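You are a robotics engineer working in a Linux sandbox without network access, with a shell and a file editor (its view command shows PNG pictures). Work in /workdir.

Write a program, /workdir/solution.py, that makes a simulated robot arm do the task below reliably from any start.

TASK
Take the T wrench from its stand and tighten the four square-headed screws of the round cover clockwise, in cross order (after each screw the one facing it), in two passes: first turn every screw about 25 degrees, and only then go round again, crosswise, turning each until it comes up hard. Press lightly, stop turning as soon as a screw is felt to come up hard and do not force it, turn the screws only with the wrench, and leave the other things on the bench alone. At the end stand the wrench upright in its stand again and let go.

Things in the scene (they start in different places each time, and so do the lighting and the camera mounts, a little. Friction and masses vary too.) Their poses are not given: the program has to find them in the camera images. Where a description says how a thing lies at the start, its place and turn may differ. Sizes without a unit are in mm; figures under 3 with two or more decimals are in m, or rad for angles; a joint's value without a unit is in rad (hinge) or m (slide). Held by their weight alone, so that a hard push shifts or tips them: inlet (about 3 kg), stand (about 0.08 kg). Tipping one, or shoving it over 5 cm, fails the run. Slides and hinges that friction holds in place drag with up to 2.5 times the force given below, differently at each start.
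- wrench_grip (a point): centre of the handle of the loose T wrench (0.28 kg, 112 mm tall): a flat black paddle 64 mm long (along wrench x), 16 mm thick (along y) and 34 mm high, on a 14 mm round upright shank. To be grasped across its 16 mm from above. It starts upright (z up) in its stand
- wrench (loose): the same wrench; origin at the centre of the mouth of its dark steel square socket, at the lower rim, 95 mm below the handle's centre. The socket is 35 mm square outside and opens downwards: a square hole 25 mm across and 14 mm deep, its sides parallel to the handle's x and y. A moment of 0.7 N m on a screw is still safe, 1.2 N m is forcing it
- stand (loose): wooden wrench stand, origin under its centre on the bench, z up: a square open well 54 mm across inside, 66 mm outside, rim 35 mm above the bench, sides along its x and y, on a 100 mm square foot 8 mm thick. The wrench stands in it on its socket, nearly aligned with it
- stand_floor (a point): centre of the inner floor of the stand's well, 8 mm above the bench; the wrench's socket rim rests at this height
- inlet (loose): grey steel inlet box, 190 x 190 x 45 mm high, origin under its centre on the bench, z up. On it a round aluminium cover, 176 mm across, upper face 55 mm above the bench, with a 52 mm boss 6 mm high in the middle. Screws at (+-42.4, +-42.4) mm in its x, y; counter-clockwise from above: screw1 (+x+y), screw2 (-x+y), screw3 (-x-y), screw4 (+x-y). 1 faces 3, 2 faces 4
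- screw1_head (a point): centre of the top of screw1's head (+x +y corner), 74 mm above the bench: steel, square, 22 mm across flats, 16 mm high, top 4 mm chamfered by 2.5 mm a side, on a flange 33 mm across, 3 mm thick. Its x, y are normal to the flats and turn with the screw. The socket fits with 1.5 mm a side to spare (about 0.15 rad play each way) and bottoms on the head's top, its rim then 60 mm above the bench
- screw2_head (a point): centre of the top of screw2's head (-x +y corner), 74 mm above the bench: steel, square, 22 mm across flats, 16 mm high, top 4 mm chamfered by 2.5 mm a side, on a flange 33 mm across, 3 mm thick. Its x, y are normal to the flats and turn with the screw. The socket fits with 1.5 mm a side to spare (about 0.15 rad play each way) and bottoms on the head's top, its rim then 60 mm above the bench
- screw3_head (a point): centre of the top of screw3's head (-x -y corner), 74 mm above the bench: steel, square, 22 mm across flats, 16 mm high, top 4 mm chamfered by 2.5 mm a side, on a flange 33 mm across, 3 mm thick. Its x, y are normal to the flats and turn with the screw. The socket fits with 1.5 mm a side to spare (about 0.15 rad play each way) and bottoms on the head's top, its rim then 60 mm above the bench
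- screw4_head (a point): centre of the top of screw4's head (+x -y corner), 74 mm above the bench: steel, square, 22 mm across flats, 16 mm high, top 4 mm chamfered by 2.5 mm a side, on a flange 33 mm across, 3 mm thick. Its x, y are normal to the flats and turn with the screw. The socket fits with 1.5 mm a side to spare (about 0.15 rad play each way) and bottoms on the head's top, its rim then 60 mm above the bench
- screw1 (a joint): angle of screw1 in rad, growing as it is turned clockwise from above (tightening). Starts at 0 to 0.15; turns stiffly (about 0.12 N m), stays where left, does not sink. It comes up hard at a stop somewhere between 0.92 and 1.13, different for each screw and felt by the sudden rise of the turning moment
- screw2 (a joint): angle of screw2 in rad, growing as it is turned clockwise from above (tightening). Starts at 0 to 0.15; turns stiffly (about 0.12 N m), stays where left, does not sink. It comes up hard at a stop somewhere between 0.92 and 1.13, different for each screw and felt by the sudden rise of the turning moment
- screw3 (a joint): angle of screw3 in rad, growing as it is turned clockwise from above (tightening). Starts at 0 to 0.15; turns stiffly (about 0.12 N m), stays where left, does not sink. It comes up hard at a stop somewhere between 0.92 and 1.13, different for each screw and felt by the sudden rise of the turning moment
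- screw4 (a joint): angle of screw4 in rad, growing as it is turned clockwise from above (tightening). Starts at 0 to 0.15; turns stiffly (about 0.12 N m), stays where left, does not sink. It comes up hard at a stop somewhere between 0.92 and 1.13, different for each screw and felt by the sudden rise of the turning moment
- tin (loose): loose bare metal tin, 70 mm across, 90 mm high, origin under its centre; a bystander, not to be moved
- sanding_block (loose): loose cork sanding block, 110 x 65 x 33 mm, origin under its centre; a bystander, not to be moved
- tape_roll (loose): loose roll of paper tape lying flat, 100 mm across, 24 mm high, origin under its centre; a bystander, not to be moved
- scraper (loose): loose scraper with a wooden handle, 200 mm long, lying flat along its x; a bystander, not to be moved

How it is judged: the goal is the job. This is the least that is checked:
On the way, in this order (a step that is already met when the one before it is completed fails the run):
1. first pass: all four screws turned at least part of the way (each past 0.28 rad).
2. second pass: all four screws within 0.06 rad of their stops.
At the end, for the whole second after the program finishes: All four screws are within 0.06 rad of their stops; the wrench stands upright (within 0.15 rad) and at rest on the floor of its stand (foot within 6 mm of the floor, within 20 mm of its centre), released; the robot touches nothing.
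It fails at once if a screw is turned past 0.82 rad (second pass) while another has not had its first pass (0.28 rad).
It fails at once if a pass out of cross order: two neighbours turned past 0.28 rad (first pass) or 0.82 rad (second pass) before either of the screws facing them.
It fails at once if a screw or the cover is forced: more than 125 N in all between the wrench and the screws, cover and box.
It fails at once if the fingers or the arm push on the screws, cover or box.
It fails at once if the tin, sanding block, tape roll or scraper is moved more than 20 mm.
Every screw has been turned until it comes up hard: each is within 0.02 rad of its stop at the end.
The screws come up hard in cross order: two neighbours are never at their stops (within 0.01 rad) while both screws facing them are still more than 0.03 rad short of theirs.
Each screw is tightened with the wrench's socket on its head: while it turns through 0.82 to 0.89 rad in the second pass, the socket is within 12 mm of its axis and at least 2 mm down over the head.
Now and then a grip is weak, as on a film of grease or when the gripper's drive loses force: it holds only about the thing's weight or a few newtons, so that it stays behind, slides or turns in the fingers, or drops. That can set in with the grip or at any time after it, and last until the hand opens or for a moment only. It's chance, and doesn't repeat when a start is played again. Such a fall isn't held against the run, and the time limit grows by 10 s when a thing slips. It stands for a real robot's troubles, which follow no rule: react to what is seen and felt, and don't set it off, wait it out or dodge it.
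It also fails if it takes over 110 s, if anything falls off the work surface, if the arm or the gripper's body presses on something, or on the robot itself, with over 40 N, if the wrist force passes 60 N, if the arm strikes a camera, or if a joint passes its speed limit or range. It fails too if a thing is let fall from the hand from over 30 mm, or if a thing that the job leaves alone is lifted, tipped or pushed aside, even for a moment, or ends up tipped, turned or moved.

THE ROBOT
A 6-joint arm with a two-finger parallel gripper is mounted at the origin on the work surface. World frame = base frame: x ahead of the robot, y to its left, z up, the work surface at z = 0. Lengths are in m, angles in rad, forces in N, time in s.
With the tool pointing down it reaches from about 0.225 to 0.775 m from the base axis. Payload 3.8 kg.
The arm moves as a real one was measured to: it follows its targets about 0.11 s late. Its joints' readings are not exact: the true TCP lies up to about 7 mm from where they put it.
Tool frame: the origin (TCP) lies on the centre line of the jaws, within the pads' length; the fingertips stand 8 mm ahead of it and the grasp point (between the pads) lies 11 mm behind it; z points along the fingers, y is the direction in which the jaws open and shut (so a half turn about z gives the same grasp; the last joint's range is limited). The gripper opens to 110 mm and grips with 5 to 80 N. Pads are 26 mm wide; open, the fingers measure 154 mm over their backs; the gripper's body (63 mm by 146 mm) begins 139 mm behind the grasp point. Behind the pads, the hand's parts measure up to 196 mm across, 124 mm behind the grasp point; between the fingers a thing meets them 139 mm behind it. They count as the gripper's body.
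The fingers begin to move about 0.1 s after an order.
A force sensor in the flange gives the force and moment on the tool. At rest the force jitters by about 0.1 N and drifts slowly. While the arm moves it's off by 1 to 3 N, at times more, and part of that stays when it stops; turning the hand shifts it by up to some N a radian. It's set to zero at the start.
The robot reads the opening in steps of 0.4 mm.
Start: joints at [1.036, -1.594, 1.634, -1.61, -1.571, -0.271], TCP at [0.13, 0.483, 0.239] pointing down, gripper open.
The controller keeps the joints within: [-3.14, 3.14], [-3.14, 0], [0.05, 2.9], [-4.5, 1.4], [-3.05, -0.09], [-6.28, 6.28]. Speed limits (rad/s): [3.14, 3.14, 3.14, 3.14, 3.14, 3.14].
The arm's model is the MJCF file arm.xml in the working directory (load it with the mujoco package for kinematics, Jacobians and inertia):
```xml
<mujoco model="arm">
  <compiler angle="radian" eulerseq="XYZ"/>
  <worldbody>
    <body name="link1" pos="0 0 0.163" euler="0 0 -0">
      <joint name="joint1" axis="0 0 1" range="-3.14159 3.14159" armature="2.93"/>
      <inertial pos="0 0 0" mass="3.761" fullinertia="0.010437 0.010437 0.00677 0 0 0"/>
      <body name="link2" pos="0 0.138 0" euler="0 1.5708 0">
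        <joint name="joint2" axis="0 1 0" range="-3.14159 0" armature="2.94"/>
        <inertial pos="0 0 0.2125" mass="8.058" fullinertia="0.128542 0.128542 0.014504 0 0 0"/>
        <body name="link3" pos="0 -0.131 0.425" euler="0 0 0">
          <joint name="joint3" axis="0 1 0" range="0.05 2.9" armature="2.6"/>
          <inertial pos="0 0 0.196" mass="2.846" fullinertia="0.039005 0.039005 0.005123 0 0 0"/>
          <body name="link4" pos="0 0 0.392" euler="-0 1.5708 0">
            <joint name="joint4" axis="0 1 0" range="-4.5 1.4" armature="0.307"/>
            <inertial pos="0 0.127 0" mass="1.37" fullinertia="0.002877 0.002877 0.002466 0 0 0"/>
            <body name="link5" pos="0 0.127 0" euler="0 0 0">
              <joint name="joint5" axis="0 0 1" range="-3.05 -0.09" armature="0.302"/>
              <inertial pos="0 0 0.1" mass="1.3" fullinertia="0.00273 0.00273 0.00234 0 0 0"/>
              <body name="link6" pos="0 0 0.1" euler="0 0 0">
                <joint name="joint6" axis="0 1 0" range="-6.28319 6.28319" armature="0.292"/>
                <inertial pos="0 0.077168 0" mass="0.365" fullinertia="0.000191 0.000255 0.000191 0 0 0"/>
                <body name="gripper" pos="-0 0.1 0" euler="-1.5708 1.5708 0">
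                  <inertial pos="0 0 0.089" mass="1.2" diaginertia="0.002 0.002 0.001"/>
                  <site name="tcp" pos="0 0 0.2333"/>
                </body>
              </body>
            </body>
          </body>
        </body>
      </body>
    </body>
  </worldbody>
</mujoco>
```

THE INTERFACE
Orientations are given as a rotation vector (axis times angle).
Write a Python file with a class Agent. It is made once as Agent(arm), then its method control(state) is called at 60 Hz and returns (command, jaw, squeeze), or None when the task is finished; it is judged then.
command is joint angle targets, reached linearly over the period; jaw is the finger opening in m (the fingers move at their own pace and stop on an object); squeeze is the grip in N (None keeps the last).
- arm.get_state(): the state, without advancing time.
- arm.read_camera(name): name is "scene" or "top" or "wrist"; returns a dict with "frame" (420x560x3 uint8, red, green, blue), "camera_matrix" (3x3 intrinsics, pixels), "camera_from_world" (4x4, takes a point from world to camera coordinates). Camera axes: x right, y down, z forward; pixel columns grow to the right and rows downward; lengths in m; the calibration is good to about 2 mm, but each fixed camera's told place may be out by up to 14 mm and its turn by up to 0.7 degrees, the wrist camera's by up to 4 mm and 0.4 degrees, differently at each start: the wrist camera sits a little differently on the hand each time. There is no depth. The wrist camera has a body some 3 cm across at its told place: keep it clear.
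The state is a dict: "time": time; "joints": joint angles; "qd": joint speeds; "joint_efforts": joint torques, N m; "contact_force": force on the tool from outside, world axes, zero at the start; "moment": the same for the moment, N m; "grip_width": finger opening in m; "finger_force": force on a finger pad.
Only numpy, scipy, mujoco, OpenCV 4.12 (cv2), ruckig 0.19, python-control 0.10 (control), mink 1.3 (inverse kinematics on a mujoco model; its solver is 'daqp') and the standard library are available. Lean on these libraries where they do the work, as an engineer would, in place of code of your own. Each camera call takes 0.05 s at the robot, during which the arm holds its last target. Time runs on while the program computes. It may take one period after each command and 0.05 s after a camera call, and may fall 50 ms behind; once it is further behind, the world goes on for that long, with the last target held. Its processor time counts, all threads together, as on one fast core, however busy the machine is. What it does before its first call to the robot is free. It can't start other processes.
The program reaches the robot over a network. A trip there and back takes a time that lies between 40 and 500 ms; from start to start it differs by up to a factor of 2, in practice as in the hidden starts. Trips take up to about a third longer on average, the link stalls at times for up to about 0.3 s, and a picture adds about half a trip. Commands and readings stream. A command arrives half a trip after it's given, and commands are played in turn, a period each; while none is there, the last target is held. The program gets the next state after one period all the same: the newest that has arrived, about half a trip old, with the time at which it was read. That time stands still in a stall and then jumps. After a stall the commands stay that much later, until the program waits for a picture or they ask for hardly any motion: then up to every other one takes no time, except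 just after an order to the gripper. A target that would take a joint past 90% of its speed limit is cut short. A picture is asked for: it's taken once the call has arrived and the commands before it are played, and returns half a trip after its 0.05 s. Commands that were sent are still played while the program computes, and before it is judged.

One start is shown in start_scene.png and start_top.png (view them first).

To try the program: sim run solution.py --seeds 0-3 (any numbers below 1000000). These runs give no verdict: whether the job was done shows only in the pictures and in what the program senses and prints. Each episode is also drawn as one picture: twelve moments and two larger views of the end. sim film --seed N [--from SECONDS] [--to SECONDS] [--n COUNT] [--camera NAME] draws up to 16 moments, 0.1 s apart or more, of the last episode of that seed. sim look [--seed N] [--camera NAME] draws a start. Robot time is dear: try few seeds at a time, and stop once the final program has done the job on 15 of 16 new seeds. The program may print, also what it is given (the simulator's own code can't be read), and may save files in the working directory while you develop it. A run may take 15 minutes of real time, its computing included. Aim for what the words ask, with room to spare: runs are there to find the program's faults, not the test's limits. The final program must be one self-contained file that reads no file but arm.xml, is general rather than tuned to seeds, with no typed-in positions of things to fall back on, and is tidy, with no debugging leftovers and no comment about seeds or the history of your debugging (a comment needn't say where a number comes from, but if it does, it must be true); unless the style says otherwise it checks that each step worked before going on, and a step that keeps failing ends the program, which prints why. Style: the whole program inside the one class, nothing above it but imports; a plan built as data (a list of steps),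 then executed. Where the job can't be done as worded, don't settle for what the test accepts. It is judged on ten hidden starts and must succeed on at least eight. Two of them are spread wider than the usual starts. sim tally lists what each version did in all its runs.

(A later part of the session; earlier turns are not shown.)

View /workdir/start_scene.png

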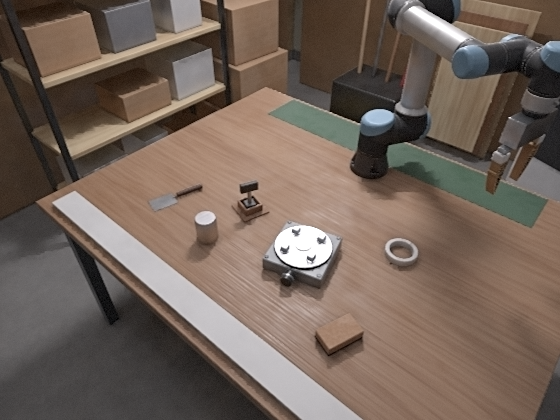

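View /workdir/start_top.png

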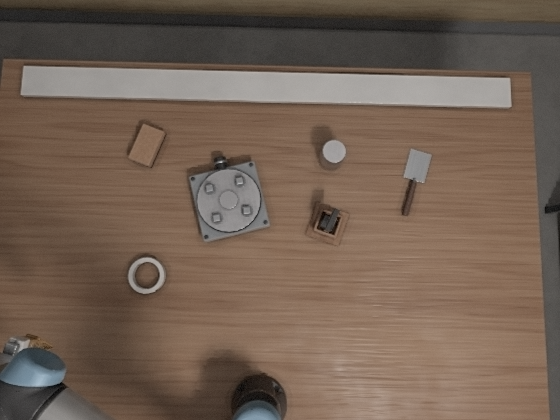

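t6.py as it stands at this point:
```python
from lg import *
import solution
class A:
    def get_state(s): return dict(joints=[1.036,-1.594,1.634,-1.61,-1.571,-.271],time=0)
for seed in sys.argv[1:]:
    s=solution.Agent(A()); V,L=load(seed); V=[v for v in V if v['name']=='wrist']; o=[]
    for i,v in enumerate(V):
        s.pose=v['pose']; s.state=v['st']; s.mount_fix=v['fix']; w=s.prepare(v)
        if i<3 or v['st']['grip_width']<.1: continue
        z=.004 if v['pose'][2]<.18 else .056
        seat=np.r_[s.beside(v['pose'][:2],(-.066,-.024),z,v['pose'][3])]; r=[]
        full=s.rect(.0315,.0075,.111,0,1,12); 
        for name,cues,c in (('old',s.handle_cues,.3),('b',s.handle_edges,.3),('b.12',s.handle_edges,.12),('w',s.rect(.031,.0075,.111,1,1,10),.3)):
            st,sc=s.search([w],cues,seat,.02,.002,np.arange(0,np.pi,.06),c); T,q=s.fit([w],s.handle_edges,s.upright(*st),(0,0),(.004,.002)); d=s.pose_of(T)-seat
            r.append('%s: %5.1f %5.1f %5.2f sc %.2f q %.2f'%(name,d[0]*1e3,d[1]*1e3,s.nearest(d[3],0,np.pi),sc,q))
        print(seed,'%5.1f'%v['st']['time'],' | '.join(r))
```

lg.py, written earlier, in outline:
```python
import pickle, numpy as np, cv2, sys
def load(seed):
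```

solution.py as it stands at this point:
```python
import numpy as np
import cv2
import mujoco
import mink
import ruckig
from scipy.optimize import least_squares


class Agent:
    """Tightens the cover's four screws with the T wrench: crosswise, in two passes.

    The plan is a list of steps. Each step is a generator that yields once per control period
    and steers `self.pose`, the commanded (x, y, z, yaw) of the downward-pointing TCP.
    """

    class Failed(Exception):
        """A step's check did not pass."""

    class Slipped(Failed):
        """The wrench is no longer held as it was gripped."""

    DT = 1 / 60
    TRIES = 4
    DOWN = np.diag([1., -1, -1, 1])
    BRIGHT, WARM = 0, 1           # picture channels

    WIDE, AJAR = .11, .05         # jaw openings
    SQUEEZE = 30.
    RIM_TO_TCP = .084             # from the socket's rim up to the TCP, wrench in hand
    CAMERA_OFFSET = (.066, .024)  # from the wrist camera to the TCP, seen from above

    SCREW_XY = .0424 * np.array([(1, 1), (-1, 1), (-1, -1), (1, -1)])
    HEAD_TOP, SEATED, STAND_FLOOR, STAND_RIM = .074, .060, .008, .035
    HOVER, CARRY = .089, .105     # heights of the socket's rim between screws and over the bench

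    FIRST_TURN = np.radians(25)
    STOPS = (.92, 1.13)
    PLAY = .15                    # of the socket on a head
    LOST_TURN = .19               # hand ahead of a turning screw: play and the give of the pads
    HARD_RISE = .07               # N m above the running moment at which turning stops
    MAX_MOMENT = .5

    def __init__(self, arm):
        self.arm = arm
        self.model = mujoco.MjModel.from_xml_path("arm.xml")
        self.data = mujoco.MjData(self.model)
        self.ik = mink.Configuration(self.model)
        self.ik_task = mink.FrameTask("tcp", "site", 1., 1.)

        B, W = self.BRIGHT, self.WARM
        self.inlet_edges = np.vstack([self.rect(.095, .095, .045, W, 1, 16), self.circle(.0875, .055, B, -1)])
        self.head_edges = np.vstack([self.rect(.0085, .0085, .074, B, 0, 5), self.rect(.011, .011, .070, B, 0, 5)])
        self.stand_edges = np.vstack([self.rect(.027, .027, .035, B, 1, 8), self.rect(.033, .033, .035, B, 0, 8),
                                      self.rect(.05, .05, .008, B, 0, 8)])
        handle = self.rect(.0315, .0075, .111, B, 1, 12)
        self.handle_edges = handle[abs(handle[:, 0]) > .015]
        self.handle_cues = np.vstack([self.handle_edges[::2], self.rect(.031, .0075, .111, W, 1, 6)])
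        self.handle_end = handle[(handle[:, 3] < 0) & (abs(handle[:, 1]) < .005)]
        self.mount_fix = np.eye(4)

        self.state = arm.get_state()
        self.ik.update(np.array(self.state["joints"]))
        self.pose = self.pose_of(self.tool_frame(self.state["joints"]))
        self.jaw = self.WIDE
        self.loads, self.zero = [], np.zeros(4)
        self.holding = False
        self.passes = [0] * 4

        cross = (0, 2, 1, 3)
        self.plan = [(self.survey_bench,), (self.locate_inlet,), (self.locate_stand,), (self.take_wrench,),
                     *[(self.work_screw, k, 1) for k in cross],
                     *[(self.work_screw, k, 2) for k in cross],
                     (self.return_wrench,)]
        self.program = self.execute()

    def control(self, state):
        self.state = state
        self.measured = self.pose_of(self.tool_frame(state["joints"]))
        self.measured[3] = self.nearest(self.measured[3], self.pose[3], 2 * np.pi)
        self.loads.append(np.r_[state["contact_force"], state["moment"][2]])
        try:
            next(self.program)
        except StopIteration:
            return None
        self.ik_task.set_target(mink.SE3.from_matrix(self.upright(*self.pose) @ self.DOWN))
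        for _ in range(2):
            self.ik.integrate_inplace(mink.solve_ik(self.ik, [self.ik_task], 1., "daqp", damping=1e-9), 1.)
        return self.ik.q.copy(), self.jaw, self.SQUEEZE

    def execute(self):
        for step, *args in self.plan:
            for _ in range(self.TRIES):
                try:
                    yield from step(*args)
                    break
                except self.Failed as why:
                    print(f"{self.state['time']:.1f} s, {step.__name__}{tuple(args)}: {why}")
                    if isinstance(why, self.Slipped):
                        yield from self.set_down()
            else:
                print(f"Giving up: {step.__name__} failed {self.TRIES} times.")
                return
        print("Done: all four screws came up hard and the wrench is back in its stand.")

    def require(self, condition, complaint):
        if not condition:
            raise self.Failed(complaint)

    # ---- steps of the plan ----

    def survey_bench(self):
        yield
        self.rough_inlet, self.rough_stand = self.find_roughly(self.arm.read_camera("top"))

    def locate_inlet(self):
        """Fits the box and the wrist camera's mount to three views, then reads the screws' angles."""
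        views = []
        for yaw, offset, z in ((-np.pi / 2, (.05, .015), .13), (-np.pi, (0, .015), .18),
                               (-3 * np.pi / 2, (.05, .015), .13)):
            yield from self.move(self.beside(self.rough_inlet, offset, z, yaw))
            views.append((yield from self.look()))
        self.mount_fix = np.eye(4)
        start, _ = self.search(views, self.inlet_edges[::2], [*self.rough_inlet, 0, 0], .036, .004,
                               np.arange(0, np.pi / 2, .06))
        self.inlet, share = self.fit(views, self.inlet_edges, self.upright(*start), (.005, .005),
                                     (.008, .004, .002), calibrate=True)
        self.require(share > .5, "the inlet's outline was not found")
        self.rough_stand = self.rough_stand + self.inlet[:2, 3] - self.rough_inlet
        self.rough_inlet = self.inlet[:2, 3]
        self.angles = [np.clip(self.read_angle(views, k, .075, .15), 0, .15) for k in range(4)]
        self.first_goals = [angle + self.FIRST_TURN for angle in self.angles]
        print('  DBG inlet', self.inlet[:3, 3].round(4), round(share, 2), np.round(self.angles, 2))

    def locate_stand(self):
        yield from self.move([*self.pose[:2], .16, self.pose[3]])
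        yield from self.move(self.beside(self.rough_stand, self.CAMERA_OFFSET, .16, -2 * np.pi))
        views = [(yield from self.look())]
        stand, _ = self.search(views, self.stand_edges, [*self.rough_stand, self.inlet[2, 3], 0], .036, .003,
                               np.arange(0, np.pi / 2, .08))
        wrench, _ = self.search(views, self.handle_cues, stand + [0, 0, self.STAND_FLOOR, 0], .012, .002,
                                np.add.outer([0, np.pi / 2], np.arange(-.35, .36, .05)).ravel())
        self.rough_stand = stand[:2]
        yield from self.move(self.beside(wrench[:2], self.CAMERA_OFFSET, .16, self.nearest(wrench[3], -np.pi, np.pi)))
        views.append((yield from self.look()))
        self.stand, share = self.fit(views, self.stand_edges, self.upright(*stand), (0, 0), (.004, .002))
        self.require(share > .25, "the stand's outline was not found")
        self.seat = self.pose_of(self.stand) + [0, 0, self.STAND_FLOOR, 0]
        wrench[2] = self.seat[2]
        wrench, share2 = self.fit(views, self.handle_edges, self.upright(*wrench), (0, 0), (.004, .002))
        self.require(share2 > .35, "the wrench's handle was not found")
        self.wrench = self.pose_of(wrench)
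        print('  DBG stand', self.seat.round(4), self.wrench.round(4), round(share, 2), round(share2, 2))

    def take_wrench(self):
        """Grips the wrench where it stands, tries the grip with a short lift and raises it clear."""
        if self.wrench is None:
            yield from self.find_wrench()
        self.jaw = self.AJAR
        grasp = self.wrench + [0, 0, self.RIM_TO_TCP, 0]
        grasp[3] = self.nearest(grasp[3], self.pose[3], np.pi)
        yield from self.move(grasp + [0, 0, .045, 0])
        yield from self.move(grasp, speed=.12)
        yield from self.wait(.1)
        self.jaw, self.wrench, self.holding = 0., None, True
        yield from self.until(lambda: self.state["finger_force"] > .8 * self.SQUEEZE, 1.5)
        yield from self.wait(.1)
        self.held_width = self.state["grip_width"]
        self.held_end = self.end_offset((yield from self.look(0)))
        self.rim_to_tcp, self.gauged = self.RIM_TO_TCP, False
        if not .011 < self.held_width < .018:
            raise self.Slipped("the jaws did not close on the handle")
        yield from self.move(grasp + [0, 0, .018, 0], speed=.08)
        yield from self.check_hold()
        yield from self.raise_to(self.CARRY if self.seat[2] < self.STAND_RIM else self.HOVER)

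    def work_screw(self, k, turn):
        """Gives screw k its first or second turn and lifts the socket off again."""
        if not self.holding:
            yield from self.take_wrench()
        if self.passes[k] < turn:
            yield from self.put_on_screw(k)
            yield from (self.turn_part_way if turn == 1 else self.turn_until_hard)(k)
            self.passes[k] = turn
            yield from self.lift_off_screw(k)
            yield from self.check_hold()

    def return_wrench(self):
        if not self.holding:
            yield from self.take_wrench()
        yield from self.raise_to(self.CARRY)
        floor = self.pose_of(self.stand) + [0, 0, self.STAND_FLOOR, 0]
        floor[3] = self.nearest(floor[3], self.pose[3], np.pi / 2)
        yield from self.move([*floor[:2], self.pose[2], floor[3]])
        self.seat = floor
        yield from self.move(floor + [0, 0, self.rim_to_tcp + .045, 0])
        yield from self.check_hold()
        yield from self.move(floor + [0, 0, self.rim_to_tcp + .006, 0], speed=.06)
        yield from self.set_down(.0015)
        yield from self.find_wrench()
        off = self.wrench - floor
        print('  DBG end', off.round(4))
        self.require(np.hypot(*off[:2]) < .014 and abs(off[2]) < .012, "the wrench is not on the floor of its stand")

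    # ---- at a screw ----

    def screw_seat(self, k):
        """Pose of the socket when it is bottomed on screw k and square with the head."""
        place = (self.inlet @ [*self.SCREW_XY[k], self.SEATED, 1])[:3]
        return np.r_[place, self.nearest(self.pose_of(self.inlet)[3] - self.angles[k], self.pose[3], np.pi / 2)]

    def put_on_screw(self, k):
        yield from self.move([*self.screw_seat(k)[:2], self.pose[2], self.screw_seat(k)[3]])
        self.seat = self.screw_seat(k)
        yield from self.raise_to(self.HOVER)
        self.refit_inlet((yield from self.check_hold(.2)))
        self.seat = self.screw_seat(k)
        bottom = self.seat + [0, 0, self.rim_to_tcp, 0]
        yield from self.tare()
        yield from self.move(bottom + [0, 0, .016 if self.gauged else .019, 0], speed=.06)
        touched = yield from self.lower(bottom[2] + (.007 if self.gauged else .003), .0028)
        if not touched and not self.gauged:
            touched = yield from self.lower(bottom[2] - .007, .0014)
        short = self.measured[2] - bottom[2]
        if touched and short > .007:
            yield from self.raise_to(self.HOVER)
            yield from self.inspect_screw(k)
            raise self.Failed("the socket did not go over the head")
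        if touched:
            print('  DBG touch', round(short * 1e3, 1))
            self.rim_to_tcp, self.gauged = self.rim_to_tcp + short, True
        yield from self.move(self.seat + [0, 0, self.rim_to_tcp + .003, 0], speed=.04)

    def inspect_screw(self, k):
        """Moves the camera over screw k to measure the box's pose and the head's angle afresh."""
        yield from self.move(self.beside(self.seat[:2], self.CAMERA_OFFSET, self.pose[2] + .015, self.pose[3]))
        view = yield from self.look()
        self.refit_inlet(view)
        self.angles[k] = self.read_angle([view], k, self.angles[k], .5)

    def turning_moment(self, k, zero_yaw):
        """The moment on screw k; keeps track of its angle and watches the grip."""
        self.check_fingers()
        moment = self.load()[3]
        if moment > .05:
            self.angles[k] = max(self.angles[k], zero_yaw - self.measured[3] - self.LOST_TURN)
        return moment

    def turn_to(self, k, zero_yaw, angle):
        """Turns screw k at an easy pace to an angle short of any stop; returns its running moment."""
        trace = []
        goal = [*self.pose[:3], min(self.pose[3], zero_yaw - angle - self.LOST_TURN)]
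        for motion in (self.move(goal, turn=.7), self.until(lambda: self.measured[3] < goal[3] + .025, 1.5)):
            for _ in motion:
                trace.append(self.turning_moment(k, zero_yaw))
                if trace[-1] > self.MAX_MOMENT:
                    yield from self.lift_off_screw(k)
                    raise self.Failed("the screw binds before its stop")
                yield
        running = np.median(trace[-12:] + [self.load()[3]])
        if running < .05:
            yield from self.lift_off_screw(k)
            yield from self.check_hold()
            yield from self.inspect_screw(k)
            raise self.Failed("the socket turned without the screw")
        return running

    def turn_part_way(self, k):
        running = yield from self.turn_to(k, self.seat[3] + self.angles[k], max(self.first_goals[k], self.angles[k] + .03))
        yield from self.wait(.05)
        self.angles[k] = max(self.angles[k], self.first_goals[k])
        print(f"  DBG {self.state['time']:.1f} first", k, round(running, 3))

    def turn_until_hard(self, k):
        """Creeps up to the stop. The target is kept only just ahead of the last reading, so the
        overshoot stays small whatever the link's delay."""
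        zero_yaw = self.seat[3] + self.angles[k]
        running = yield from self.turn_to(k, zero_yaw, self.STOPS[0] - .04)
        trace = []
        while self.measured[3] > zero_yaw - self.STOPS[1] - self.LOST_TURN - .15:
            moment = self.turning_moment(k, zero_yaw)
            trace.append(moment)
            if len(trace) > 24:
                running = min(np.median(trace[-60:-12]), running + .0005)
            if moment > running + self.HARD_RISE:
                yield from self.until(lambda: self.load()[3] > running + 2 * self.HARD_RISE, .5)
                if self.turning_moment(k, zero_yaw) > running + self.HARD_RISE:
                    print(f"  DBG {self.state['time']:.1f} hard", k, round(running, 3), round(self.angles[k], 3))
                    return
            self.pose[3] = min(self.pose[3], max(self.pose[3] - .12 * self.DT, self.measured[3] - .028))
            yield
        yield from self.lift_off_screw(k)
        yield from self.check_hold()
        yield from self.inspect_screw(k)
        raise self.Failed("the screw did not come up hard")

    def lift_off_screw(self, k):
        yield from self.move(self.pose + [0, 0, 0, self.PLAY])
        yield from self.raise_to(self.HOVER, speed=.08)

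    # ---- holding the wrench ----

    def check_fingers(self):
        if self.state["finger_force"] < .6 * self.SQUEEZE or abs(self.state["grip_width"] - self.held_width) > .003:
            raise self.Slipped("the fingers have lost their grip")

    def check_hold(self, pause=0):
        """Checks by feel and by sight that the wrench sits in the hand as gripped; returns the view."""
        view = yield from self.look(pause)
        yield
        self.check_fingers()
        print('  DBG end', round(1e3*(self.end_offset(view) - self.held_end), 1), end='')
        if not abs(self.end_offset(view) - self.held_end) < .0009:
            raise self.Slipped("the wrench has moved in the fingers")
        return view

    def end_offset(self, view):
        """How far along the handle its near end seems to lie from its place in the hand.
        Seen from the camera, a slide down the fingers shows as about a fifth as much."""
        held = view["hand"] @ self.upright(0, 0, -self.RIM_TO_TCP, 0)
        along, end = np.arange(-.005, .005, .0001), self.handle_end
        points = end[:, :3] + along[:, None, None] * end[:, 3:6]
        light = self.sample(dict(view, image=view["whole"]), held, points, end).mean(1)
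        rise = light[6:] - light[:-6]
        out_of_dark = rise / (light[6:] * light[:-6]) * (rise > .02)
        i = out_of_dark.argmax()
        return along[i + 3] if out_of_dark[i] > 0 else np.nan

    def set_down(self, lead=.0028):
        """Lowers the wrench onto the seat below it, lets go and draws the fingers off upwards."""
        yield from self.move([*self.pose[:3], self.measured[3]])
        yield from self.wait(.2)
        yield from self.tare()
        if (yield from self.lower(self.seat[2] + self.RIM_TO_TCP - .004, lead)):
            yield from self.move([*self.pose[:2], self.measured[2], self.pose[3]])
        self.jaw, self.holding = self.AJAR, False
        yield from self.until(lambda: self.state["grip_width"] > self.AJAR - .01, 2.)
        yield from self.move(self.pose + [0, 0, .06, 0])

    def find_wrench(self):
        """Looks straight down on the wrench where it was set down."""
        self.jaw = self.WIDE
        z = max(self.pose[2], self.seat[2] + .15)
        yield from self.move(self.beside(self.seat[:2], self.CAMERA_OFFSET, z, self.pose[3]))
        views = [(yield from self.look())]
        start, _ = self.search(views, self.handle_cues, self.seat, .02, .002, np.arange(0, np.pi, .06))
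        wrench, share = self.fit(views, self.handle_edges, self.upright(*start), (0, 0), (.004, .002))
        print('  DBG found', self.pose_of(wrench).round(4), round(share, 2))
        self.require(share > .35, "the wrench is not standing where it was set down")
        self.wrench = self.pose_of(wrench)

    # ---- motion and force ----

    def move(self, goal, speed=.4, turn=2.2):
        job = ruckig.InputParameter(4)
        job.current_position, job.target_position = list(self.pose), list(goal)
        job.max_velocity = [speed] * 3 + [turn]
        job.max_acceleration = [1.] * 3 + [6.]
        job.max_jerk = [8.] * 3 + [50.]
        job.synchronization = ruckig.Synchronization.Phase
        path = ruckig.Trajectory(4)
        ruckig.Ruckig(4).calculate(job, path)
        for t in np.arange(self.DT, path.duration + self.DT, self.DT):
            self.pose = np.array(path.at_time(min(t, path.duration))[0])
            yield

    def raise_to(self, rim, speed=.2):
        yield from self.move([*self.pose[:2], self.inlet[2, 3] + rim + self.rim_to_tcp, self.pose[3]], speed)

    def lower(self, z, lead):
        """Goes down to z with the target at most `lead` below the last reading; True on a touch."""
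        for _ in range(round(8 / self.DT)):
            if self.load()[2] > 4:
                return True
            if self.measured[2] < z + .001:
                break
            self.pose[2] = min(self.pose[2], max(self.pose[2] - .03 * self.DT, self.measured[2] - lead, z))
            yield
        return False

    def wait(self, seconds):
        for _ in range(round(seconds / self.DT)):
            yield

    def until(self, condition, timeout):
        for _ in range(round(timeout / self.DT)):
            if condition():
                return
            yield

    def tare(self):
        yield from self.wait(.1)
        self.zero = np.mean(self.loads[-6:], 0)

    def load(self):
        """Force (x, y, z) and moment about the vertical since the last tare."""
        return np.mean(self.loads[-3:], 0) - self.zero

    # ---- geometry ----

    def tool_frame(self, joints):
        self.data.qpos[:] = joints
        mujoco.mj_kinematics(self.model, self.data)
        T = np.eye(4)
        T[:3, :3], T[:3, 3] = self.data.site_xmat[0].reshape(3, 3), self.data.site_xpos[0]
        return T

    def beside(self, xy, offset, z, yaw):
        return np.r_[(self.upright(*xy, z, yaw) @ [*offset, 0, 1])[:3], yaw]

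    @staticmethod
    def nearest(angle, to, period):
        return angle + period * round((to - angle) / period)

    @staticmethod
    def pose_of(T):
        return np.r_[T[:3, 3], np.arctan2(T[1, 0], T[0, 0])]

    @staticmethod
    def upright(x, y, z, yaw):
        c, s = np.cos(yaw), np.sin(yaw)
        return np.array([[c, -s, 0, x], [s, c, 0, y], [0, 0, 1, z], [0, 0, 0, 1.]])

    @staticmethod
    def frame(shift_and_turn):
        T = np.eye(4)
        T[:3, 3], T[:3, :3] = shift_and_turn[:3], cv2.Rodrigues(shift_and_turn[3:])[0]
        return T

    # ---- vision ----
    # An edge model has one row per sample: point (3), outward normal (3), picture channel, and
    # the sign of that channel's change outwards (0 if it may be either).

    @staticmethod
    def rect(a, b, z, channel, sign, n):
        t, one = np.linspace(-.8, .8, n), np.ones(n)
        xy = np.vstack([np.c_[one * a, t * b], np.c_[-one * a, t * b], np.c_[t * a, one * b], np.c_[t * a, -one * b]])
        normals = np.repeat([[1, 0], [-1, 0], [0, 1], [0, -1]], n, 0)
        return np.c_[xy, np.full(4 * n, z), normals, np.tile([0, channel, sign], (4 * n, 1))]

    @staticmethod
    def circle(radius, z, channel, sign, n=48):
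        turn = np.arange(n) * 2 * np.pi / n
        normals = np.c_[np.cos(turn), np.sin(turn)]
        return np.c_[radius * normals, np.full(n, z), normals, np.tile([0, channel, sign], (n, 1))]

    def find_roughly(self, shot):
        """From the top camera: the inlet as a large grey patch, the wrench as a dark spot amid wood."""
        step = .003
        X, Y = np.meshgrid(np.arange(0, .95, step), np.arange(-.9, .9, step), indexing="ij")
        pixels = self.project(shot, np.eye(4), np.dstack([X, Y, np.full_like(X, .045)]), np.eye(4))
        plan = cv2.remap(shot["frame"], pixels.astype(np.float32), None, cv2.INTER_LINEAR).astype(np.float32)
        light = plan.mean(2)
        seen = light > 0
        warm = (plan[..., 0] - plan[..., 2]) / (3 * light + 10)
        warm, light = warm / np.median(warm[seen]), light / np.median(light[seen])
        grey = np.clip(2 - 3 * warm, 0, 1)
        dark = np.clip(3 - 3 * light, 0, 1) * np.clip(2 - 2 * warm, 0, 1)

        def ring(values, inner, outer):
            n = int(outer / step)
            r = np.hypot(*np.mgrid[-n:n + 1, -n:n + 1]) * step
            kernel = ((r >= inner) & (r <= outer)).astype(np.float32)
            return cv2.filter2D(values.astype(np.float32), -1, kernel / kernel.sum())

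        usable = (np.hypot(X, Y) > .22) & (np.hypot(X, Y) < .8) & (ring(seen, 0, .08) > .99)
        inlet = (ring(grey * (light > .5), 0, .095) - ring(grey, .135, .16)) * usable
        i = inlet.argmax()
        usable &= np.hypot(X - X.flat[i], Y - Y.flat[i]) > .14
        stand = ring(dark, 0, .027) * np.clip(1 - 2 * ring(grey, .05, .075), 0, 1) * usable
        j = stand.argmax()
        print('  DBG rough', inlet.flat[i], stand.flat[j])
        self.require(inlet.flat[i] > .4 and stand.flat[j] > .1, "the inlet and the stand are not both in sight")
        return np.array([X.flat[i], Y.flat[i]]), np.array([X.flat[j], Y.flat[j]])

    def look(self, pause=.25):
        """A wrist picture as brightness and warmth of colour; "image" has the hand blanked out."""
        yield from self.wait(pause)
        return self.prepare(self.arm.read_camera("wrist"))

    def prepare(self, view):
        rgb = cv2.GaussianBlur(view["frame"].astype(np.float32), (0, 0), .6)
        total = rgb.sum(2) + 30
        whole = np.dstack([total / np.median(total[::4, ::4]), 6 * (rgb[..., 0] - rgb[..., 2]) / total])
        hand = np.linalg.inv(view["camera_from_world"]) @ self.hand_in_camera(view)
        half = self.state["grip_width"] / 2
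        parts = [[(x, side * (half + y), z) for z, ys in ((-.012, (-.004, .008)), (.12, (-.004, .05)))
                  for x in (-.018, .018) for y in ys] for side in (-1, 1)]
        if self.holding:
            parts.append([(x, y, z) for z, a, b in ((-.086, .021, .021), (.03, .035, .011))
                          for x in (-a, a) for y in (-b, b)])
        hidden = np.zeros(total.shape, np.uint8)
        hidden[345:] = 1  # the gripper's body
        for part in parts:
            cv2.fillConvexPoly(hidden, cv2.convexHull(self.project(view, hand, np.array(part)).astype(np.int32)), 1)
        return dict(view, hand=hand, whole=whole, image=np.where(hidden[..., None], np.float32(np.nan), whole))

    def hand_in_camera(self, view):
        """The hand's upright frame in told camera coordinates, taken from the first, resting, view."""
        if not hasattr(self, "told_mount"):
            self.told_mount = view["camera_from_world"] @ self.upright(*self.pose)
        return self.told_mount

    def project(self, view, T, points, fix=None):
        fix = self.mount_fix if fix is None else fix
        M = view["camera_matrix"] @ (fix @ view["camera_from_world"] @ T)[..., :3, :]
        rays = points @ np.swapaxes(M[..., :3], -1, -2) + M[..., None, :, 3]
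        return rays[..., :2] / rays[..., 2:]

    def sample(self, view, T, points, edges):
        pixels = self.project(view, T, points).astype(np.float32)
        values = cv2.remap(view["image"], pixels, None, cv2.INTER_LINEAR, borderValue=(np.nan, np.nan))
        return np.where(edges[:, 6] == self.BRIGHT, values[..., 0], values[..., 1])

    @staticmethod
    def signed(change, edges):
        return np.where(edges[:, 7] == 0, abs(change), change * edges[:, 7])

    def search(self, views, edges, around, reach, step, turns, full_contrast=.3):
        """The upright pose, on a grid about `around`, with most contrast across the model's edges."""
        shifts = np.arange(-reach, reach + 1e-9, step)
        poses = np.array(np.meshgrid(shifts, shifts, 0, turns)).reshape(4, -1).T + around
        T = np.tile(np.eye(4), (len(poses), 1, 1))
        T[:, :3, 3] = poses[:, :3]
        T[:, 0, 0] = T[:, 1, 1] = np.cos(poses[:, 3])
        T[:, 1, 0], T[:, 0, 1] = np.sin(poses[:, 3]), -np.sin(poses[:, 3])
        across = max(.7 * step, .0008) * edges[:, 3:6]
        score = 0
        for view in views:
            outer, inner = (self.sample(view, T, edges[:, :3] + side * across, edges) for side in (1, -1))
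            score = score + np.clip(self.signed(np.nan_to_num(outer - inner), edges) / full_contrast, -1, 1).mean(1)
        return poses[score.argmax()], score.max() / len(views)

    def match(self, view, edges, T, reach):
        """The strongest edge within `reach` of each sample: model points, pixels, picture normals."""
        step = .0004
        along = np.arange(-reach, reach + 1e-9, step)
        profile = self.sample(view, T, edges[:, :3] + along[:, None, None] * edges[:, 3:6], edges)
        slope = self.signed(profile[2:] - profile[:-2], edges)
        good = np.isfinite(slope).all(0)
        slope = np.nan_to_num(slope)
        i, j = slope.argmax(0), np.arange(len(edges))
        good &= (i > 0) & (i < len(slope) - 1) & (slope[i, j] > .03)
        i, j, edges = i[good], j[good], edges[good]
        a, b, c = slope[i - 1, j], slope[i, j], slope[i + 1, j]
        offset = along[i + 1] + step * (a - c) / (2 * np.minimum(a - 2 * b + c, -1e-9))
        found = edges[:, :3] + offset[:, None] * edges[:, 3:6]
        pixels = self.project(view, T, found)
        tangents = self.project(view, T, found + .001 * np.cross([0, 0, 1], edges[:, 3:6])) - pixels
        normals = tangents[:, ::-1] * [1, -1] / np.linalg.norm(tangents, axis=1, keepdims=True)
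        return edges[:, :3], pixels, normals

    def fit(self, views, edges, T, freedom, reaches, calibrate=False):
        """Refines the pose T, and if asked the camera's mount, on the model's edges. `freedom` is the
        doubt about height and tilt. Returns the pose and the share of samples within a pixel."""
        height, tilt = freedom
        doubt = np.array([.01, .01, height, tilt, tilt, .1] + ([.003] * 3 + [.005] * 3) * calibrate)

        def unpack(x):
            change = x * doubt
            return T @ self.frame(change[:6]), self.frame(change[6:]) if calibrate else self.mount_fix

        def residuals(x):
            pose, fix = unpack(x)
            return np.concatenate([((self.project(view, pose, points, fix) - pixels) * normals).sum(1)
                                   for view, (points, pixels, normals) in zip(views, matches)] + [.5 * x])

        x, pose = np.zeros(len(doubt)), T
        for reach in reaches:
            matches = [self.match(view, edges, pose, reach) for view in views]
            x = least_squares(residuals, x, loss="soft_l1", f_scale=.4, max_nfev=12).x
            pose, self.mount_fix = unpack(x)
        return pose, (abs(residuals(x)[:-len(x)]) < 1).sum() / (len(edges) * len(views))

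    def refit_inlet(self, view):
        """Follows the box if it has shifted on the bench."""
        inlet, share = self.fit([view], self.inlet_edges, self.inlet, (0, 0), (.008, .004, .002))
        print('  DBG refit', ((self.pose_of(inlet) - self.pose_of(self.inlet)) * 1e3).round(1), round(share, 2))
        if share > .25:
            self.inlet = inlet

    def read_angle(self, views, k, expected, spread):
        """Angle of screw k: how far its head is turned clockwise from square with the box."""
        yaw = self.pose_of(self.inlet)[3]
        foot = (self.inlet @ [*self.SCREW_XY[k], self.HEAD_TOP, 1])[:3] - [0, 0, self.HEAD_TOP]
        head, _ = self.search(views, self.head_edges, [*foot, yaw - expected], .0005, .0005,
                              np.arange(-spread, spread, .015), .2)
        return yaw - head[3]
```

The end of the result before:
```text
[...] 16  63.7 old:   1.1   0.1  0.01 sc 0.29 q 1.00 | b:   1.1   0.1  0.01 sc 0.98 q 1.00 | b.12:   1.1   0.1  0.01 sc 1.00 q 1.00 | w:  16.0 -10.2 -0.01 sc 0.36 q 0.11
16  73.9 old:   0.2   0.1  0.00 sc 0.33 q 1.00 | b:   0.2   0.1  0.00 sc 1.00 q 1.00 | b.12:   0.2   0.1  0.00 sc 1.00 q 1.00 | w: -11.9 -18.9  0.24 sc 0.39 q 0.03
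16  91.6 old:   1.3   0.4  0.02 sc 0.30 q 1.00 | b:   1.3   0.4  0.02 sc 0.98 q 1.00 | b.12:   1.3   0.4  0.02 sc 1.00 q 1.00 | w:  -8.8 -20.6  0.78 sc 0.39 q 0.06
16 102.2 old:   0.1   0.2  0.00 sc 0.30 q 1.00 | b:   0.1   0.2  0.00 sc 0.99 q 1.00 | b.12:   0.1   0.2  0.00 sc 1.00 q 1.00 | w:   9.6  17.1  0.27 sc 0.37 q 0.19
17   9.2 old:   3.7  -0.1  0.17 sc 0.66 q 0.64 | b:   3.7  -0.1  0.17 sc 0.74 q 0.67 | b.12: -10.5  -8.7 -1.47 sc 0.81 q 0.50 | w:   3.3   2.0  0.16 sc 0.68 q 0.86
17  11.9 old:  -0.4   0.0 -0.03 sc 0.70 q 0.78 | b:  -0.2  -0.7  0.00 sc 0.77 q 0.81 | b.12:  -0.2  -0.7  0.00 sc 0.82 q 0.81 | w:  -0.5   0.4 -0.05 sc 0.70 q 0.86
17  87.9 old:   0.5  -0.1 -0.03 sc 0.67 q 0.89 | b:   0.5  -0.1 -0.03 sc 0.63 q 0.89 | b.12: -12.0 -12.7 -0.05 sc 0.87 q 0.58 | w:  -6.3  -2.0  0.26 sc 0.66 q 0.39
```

```bash
cd /workdir; cat > edit.py <<'E'
s=open('solution.py').read()
def rep(a,b):
    global s
    assert s.count(a)==1,(s.count(a),a)
    s=s.replace(a,b)
def block(a,b,new):
    global s
    i=s.index(a); j=s.index(b,i); s=s[:i]+new+s[j:]
block("        handle = self.rect(","        self.state = arm.get_state()",'''        end, sides = self.line((-.0315, -.005), (-.0315, .005), (-1, 0)), [
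            self.line((-.028, .0075 * y), (-.02, .0075 * y), (0, y)) for y in (1, -1)]
        self.held_edges = [end, *sides]  # what the camera sees of the handle in the hand
        self.handle_edges = np.vstack([edge * [x, 1, 1, x, 1, 1, 1, 1] for edge in self.held_edges for x in (1, -1)])
        self.handle_on_wood = np.vstack([self.handle_edges[::2], self.rect(.031, .0075, .111, W, 1, 8)])
        self.told_mount, self.mount_fix = None, np.eye(4)

''')
rep("        self.passes = [0] * 4\n","        self.passes = [0] * 4\n        self.drag = [[] for _ in range(4)]  # moments felt while each screw ran freely\n")
rep('''                print(f"Giving up: {step.__name__} failed {self.TRIES} times.")
''','''                print(f"Giving up: {step.__name__} failed {self.TRIES} times.")
                if self.holding:
                    with contextlib.suppress(self.Failed):
                        yield from self.return_wrench()
''')
rep("import numpy as np\nimport cv2\nimport mujoco\nimport mink\n","import contextlib\n\nimport cv2\nimport mink\nimport mujoco\nimport numpy as np\n")
s=s.replace("(.05, .015), .13)","(.05, .015), .145)").replace("(0, .015), .18)","(0, .015), .19)")
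rep("        yield from self.move([*self.pose[:2], .16, self.pose[3]])\n","")
rep("wrench, _ = self.search(views, self.handle_cues, stand","wrench, _ = self.search(views, self.handle_on_wood, stand")
block("        self.seat = self.pose_of(self.stand) + [0, 0, self.STAND_FLOOR, 0]","    def work_screw",'''        self.seat = self.last_seat = self.stand_seat()
        wrench, share2 = self.fit(views, self.handle_edges, self.upright(*wrench), (0, 0), (.003, .0016))
        self.require(share2 > .5, "the wrench's handle was not found")
        self.wrench = self.pose_of(wrench)
        print('  DBG stand', self.seat.round(4), self.wrench.round(4), round(share, 2), round(share2, 2))

    def take_wrench(self):
        """Grips the wrench where it stands, tries the grip with a short lift and raises it clear."""
        if self.wrench is None:
            yield from self.find_wrench()
        self.jaw = self.AJAR
        grasp = self.wrench + [0, 0, self.RIM_TO_TCP, 0]
        grasp[3] = self.nearest(grasp[3], self.pose[3], np.pi)
        yield from self.move(grasp + [0, 0, .045, 0])
        yield from self.move(grasp, speed=.12)
        yield from self.wait(.1)
        self.jaw, self.wrench, self.holding = 0., None, True
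        self.rim_to_tcp, self.gauged = self.RIM_TO_TCP, False
        yield from self.until(lambda: self.state["finger_force"] > .8 * self.SQUEEZE, 1.5)
        self.as_gripped = self.handle_profiles((yield from self.look(.05)), 0)
        yield
        self.check_fingers()
        yield from self.move(grasp + [0, 0, .018, 0], speed=.08)
        yield from self.check_hold()
        yield from self.raise_to(self.CARRY if self.seat[2] < self.STAND_RIM else self.HOVER)

''')
block("    def return_wrench","    # ---- at a screw",'''    def return_wrench(self):
        if not self.holding:
            yield from self.take_wrench()
        yield from self.raise_to(self.CARRY)
        yield from self.carry_over(self.stand_seat())
        yield from self.move(self.seat + [0, 0, self.rim_to_tcp + .045, 0])
        yield from self.check_hold()
        yield from self.set_down()
        yield from self.find_wrench()
        off = self.wrench - self.stand_seat()
        print('  DBG end', off.round(4))
        self.require(np.hypot(*off[:2]) < .014 and abs(off[2]) < .012, "the wrench is not on the floor of its stand")

''')
block("        yield from self.move([*self.screw_seat(k)[:2]","        self.seat = self.screw_seat(k)\n        bottom",'''        yield from self.carry_over(self.screw_seat(k))
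        self.refit_inlet((yield from self.check_hold(.2)))
''')
rep('''        yield from self.move(bottom + [0, 0, .016 if self.gauged else .019, 0], speed=.06)''','''        yield from self.move(bottom + [0, 0, .016 if self.gauged else .019, 0], speed=.08)''')
rep('''            yield from self.raise_to(self.HOVER)
            yield from self.inspect_screw(k)
            raise self.Failed("the socket did not go over the head")
''','''            yield from self.raise_to(self.HOVER)
            yield from self.start_over(k, "the socket did not go over the head")
''')
block("    def inspect_screw","    def lift_off_screw",'''    def start_over(self, k, complaint):
        """Measures the box's pose and the angle of screw k afresh from straight above, and fails the step."""
        yield from self.check_hold()
        yield from self.move(self.beside(self.seat[:2], self.CAMERA_OFFSET, self.pose[2], self.pose[3]))
        view = yield from self.look()
        self.refit_inlet(view)
        self.angles[k] = self.read_angle([view], k, self.angles[k], .7)
        raise self.Failed(complaint)

    def turning_moment(self, k, zero_yaw):
        """The moment on screw k; keeps track of its angle and watches the grip."""
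        self.check_fingers()
        moment = self.load()[3]
        if moment > self.ENGAGED:
            self.angles[k] = max(self.angles[k], zero_yaw - self.measured[3] - self.LOST_TURN)
        return moment

    def turn_to(self, k, zero_yaw, angle):
        """Turns screw k at an easy pace to an angle short of any stop."""
        goal = [*self.pose[:3], zero_yaw - angle - self.LOST_TURN]
        for motion in (self.move(goal, turn=.7), self.until(lambda: self.measured[3] < goal[3] + .025, 1.5)):
            for _ in motion:
                moment = self.turning_moment(k, zero_yaw)
                if moment > self.MAX_MOMENT:
                    yield from self.lift_off_screw()
                    yield from self.start_over(k, "the screw binds before its stop")
                if moment > self.ENGAGED:
                    self.drag[k].append(moment)
                yield
        if self.turning_moment(k, zero_yaw) < self.ENGAGED:
            yield from self.lift_off_screw()
            yield from self.start_over(k, "the socket turned without the screw")

    def turn_part_way(self, k):
        if self.angles[k] < self.first_goals[k] - .04:
            yield from self.turn_to(k, self.seat[3] + self.angles[k], self.first_goals[k])
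            self.angles[k] = self.first_goals[k]
        print(f"  DBG {self.state['time']:.1f} first", k, np.median(self.drag[k]).round(3))

    def turn_until_hard(self, k):
        """Creeps up to the stop. The target is kept only just ahead of the last reading, so the
        overshoot stays small whatever the link's delay."""
        zero_yaw, drag = self.seat[3] + self.angles[k], self.drag[k]
        if self.angles[k] < self.STOPS[0] - .1:
            yield from self.turn_to(k, zero_yaw, self.STOPS[0] - .04)
        for _ in range(round(15 / self.DT)):
            if self.measured[3] < zero_yaw - self.STOPS[1] - self.LOST_TURN - .15:
                break
            moment, running = self.turning_moment(k, zero_yaw), np.median(drag[-40:])
            if .6 * running < moment < running + self.HARD_RISE / 2:
                drag.append(moment)
            if moment > running + self.HARD_RISE:
                yield from self.until(lambda: self.load()[3] > running + 2 * self.HARD_RISE, .5)
                if self.turning_moment(k, zero_yaw) > running + self.HARD_RISE:
                    print(f"  DBG {self.state['time']:.1f} hard", k, round(running, 3), round(self.angles[k], 3))
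                    return
            lead = np.interp(running, (.15, .28), (.04, .028))
            self.pose[3] = min(self.pose[3], max(self.pose[3] - .14 * self.DT, self.measured[3] - lead))
            yield
        yield from self.lift_off_screw()
        yield from self.start_over(k, "the screw did not come up hard")

''')
s=s.replace("lift_off_screw(k)","lift_off_screw()").replace("lift_off_screw(self, k)","lift_off_screw(self)").replace("self.raise_to(self.HOVER, speed=.08)","self.raise_to(self.HOVER, speed=.1)")
rep("    HARD_RISE =","    ENGAGED = .05                 # N m that show the socket to be driving the screw\n    HARD_RISE =")
block("    def check_fingers","    # ---- motion and force",'''    def stand_seat(self):
        """Pose of the socket on the floor of the stand."""
        seat = self.pose_of(self.stand) + [0, 0, self.STAND_FLOOR, 0]
        seat[3] = self.nearest(seat[3], self.pose[3], np.pi / 2)
        return seat

    def carry_over(self, seat):
        self.last_seat, self.seat = self.seat, seat
        yield from self.move([*seat[:2], self.pose[2], seat[3]])

    def check_fingers(self):
        if self.state["finger_force"] < .6 * self.SQUEEZE or not .012 < self.state["grip_width"] < .017:
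            raise self.Slipped("the fingers have no firm hold of the handle")

    def check_hold(self, pause=0):
        """Checks by sight and by feel that the wrench sits in the hand as gripped; returns the view."""
        view = yield from self.look(pause)
        yield
        slides = np.arange(-.012, .04, .001)
        likeness = [(self.handle_profiles(view, slide) * self.as_gripped).sum() for slide in slides]
        slide, seen = slides[np.argmax(likeness)], max(likeness) > .6 * (self.as_gripped ** 2).sum()
        print('  DBG slide', round(slide * 1e3), round(max(likeness) / (self.as_gripped ** 2).sum(), 2), end='')
        if not seen:
            self.rim_to_tcp = self.RIM_TO_TCP + slides[-1]
            raise self.Slipped("the handle is not to be seen in the fingers")
        if abs(slide) > .0055:
            self.rim_to_tcp = self.RIM_TO_TCP + slide
            raise self.Slipped(f"the wrench has slid {slide * 1e3:.0f} mm in the fingers")
        self.check_fingers()
        return view

    def handle_profiles(self, view, slide):
        """Rise of brightness across the handle's edges, looked for `slide` further down the fingers."""
        held = view["hand"] @ self.upright(0, 0, -self.RIM_TO_TCP - slide, 0)
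        edges = np.vstack(self.held_edges)
        points = edges[:, :3] + np.arange(-.003, .0031, .0003)[:, None, None] * edges[:, 3:6]
        light = self.sample(dict(view, image=view["whole"]), held, points, edges)
        light = np.log(light.reshape(len(points), len(self.held_edges), -1).mean(2))
        rise = np.clip(light[3:] - light[:-3], 0, None)
        return rise / (np.linalg.norm(rise, axis=0) + .1)

    def set_down(self):
        """Lowers the wrench onto the seat below it, lets go and draws the fingers off upwards."""
        yield from self.move([*self.pose[:3], self.measured[3]])
        if self.state["grip_width"] > .008:
            in_stand = self.seat[2] < self.STAND_RIM
            resting = self.seat[2] + self.rim_to_tcp
            yield from self.tare()
            clear = resting + (.005 if in_stand else .018)
            yield from self.move([*self.pose[:2], min(self.pose[2], clear), self.pose[3]], speed=.08)
            lowest = resting - .004 if self.rim_to_tcp < self.RIM_TO_TCP + .035 else self.seat[2] + self.RIM_TO_TCP
            if (yield from self.lower(lowest, .0018 if in_stand else .0028)):
                yield from self.move([*self.pose[:2], self.measured[2], self.pose[3]])
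        self.jaw, self.holding = self.AJAR, False
        yield from self.until(lambda: self.state["grip_width"] > self.AJAR - .015, 2.)
        yield from self.move([*self.pose[:2], max(self.pose[2], self.seat[2] + .15), self.pose[3]])

    def find_wrench(self):
        """Looks straight down for the wrench: at its seat, then back along the way it last came."""
        self.jaw = self.WIDE
        on_cover = min(self.seat[2], self.last_seat[2]) > self.STAND_RIM
        for place in np.linspace(self.seat, self.last_seat, 4 if on_cover else 2):
            yield from self.move([*self.pose[:2], max(self.pose[2], place[2] + .15), self.pose[3]])
            yield from self.move(self.beside(place[:2], self.CAMERA_OFFSET, self.pose[2], self.pose[3]))
            views = [(yield from self.look())]
            in_stand = place[2] < self.STAND_RIM
            start, _ = self.search(views, self.handle_on_wood if in_stand else self.handle_edges, place,
                                   .022, .002, np.arange(0, np.pi, .06))
            wrench, share = self.fit(views, self.handle_edges, self.upright(*start), (.008, 0), (.003, .0016))
            print('  DBG found', (self.pose_of(wrench) - place).round(4), round(share, 2))
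            if share > .7:
                self.wrench, self.seat = self.pose_of(wrench), place
                if in_stand:
                    self.stand, _ = self.fit(views, self.stand_edges, self.stand, (0, 0), (.004, .002))
                return
        raise self.Failed("the wrench is not standing anywhere along its way; it may have fallen over")

''')
rep('''    @staticmethod
    def circle(''','''    def line(self, start, end, normal, n=8):
        """An edge of the dark top of the wrench's handle."""
        return np.c_[np.linspace(start, end, n), np.full(n, .111), np.tile([*normal, 0, self.BRIGHT, 1], (n, 1))]

    @staticmethod
    def circle(''')
rep('''        hand = np.linalg.inv(view["camera_from_world"]) @ self.hand_in_camera(view)
''','''        if self.told_mount is None:  # the first view is taken at rest
            self.told_mount = view["camera_from_world"] @ self.upright(*self.pose)
        hand = np.linalg.inv(view["camera_from_world"]) @ self.told_mount
''')
block("    def hand_in_camera","    def project","")
open('solution.py','w').write(s)
E
python edit.py; python - <<'E'
s=open('/workdir/t6.py').read()
i=s.index("        full=")
s=s[:i]+'''        st,sc=s.search([w],s.handle_on_wood if z<.03 else s.handle_edges,seat,.022,.002,np.arange(0,np.pi,.06)); T,q=s.fit([w],s.handle_edges,s.upright(*st),(.008,0),(.003,.0016)); d=s.pose_of(T)-seat
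        print(seed,'%5.1f'%v['st']['time'],z,'%5.1f %5.1f %5.1f %5.2f sc %.2f q %.2f'%(*d[:3]*1e3,s.nearest(d[3],0,np.pi),sc,q))
'''
open('/workdir/t6.py','w').write(s)
E
python t6.py 13 14 15 16 17
cat > t7.py <<'E'
from lg import *
import solution,time
class A:
    def get_state(s): return dict(joints=[1.036,-1.594,1.634,-1.61,-1.571,-.271],time=0)
sl=np.arange(-.012,.04,.001)
for seed in sys.argv[1:]:
    s=solution.Agent(A()); V,L=load(seed); V=[v for v in V if v['name']=='wrist']; o=[]; ref=None
    for i,v in enumerate(V):
        s.pose=v['pose']; s.state=v['st']; s.mount_fix=v['fix']; w=s.prepare(v)
        if v['st']['grip_width']<.03:
            if ref is None: ref=s.handle_profiles(w,0)
            tot=np.array([(s.handle_profiles(w,d)*ref).sum() for d in sl])/(ref**2).sum(); i=tot.argmax()
            o.append('%d(%.2f)'%(round(sl[i]*1e3),tot[i]))
        else: ref=None; o.append('|')
    print(seed,*o)
E
python t7.py 9912 13 14 15 16 17
```

```text
13   8.9 0.004   3.8  -0.4   1.1 -0.31 sc 0.58 q 0.81
13  11.4 0.004  -0.0   1.7   1.2 -0.04 sc 0.60 q 0.90
13  37.2 0.056   0.2   1.2  -0.6 -0.03 sc 0.96 q 1.00
13  97.1 0.004   0.7  -0.4   1.6  0.01 sc 0.63 q 1.00
14   8.9 0.004   7.9   4.7   1.5  0.04 sc 0.58 q 0.90
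14  11.5 0.004   0.8  -0.2   1.7  0.00 sc 0.53 q 0.83
14  23.5 0.056  -0.5   0.4  -0.3 -0.00 sc 0.97 q 1.00
14  24.1 0.056  -0.5   0.3  -0.3 -0.00 sc 0.96 q 0.98
14  24.8 0.056  -0.5   0.4  -0.3 -0.00 sc 0.96 q 1.00
15   9.7 0.004   6.5  -0.1   1.1 -0.01 sc 0.52 q 1.00
15  12.4 0.004   0.8   1.8   2.0  0.02 sc 0.62 q 0.96
15  33.8 0.056   0.7   0.8   1.1  0.00 sc 0.88 q 1.00
15 100.9 0.004   1.0  -0.3   2.8 -0.03 sc 0.59 q 0.92
16   8.7 0.004  -2.2  -0.5   2.0  0.43 sc 0.68 q 0.98
16  11.5 0.004  -0.8   0.4   0.5 -0.03 sc 0.67 q 0.96
16  63.7 0.056   1.1   0.1   0.4  0.01 sc 0.96 q 1.00
16  73.9 0.056   0.2   0.1  -0.4  0.01 sc 0.98 q 0.96
16  91.6 0.056   1.2   0.4   0.2  0.02 sc 0.98 q 1.00
16 102.2 0.056   0.1   0.2  -0.4  0.00 sc 0.97 q 0.98
17   9.2 0.004   3.3   2.2   1.6  0.16 sc 0.56 q 0.79
17  11.9 0.004  -0.3  -0.6   2.0 -0.00 sc 0.63 q 0.71
17  87.9 0.004   0.4  -0.0   2.3 -0.02 sc 0.68 q 0.98
9912 | | | | | 0(1.00) 0(0.66) -2(0.68) -2(0.67) -2(0.69) -1(0.67) -3(0.81) 0(0.64) -1(0.67) 1(0.72) |
13 | | | | | 0(1.00) 0(0.89) -1(1.01) 0(1.01) 0(0.99) 0(0.99) | 0(1.00) 0(0.99) -1(1.00) -1(0.99) 0(1.00) 0(0.99) 0(1.00) 0(0.98) 0(0.99) 1(0.98) -1(0.99) 0(0.97) 0(1.00) 0(0.96) -1(0.96) |
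14 | | | | | 0(1.00) 0(0.75) 0(0.72) | | | 0(1.00) 11(0.90)
15 | | | | | 0(1.00) -2(0.91) 0(0.72) 0(0.72) 2(0.68) | 0(1.00) 0(0.98) 1(0.99) 1(0.99) 0(0.97) 0(1.00) 0(0.95) 1(0.95) 1(0.99) 0(0.95) 1(0.99) 1(0.94) 0(0.99) -1(0.94) 1(0.95) 1(0.93) 0(0.89) |
16 | | | | | -1(1.01) 1(0.80) 1(0.81) 1(0.85) 1(0.81) 2(0.83) 0(0.83) 1(0.84) 1(0.78) 2(0.88) 1(0.85) 2(0.83) 2(0.82) 3(0.79) | 0(1.00) 0(1.00) -1(0.96) | 0(1.00) -1(0.99) 0(0.99) 0(0.83) | 0(1.00) 0(0.94) -2(0.82) | 0(1.00) 0(0.97) -1(0.86)
17 | | | | | 0(1.00) 0(0.99) -2(0.82) -1(0.80) 0(0.82) 0(0.85) -2(0.83) -1(0.84) -1(0.83) -1(0.85) -1(0.81) 0(0.85) 0(0.85) 1(0.88) -1(0.84) 0(0.91) -1(0.87) 0(0.89) 0(0.95) |
```

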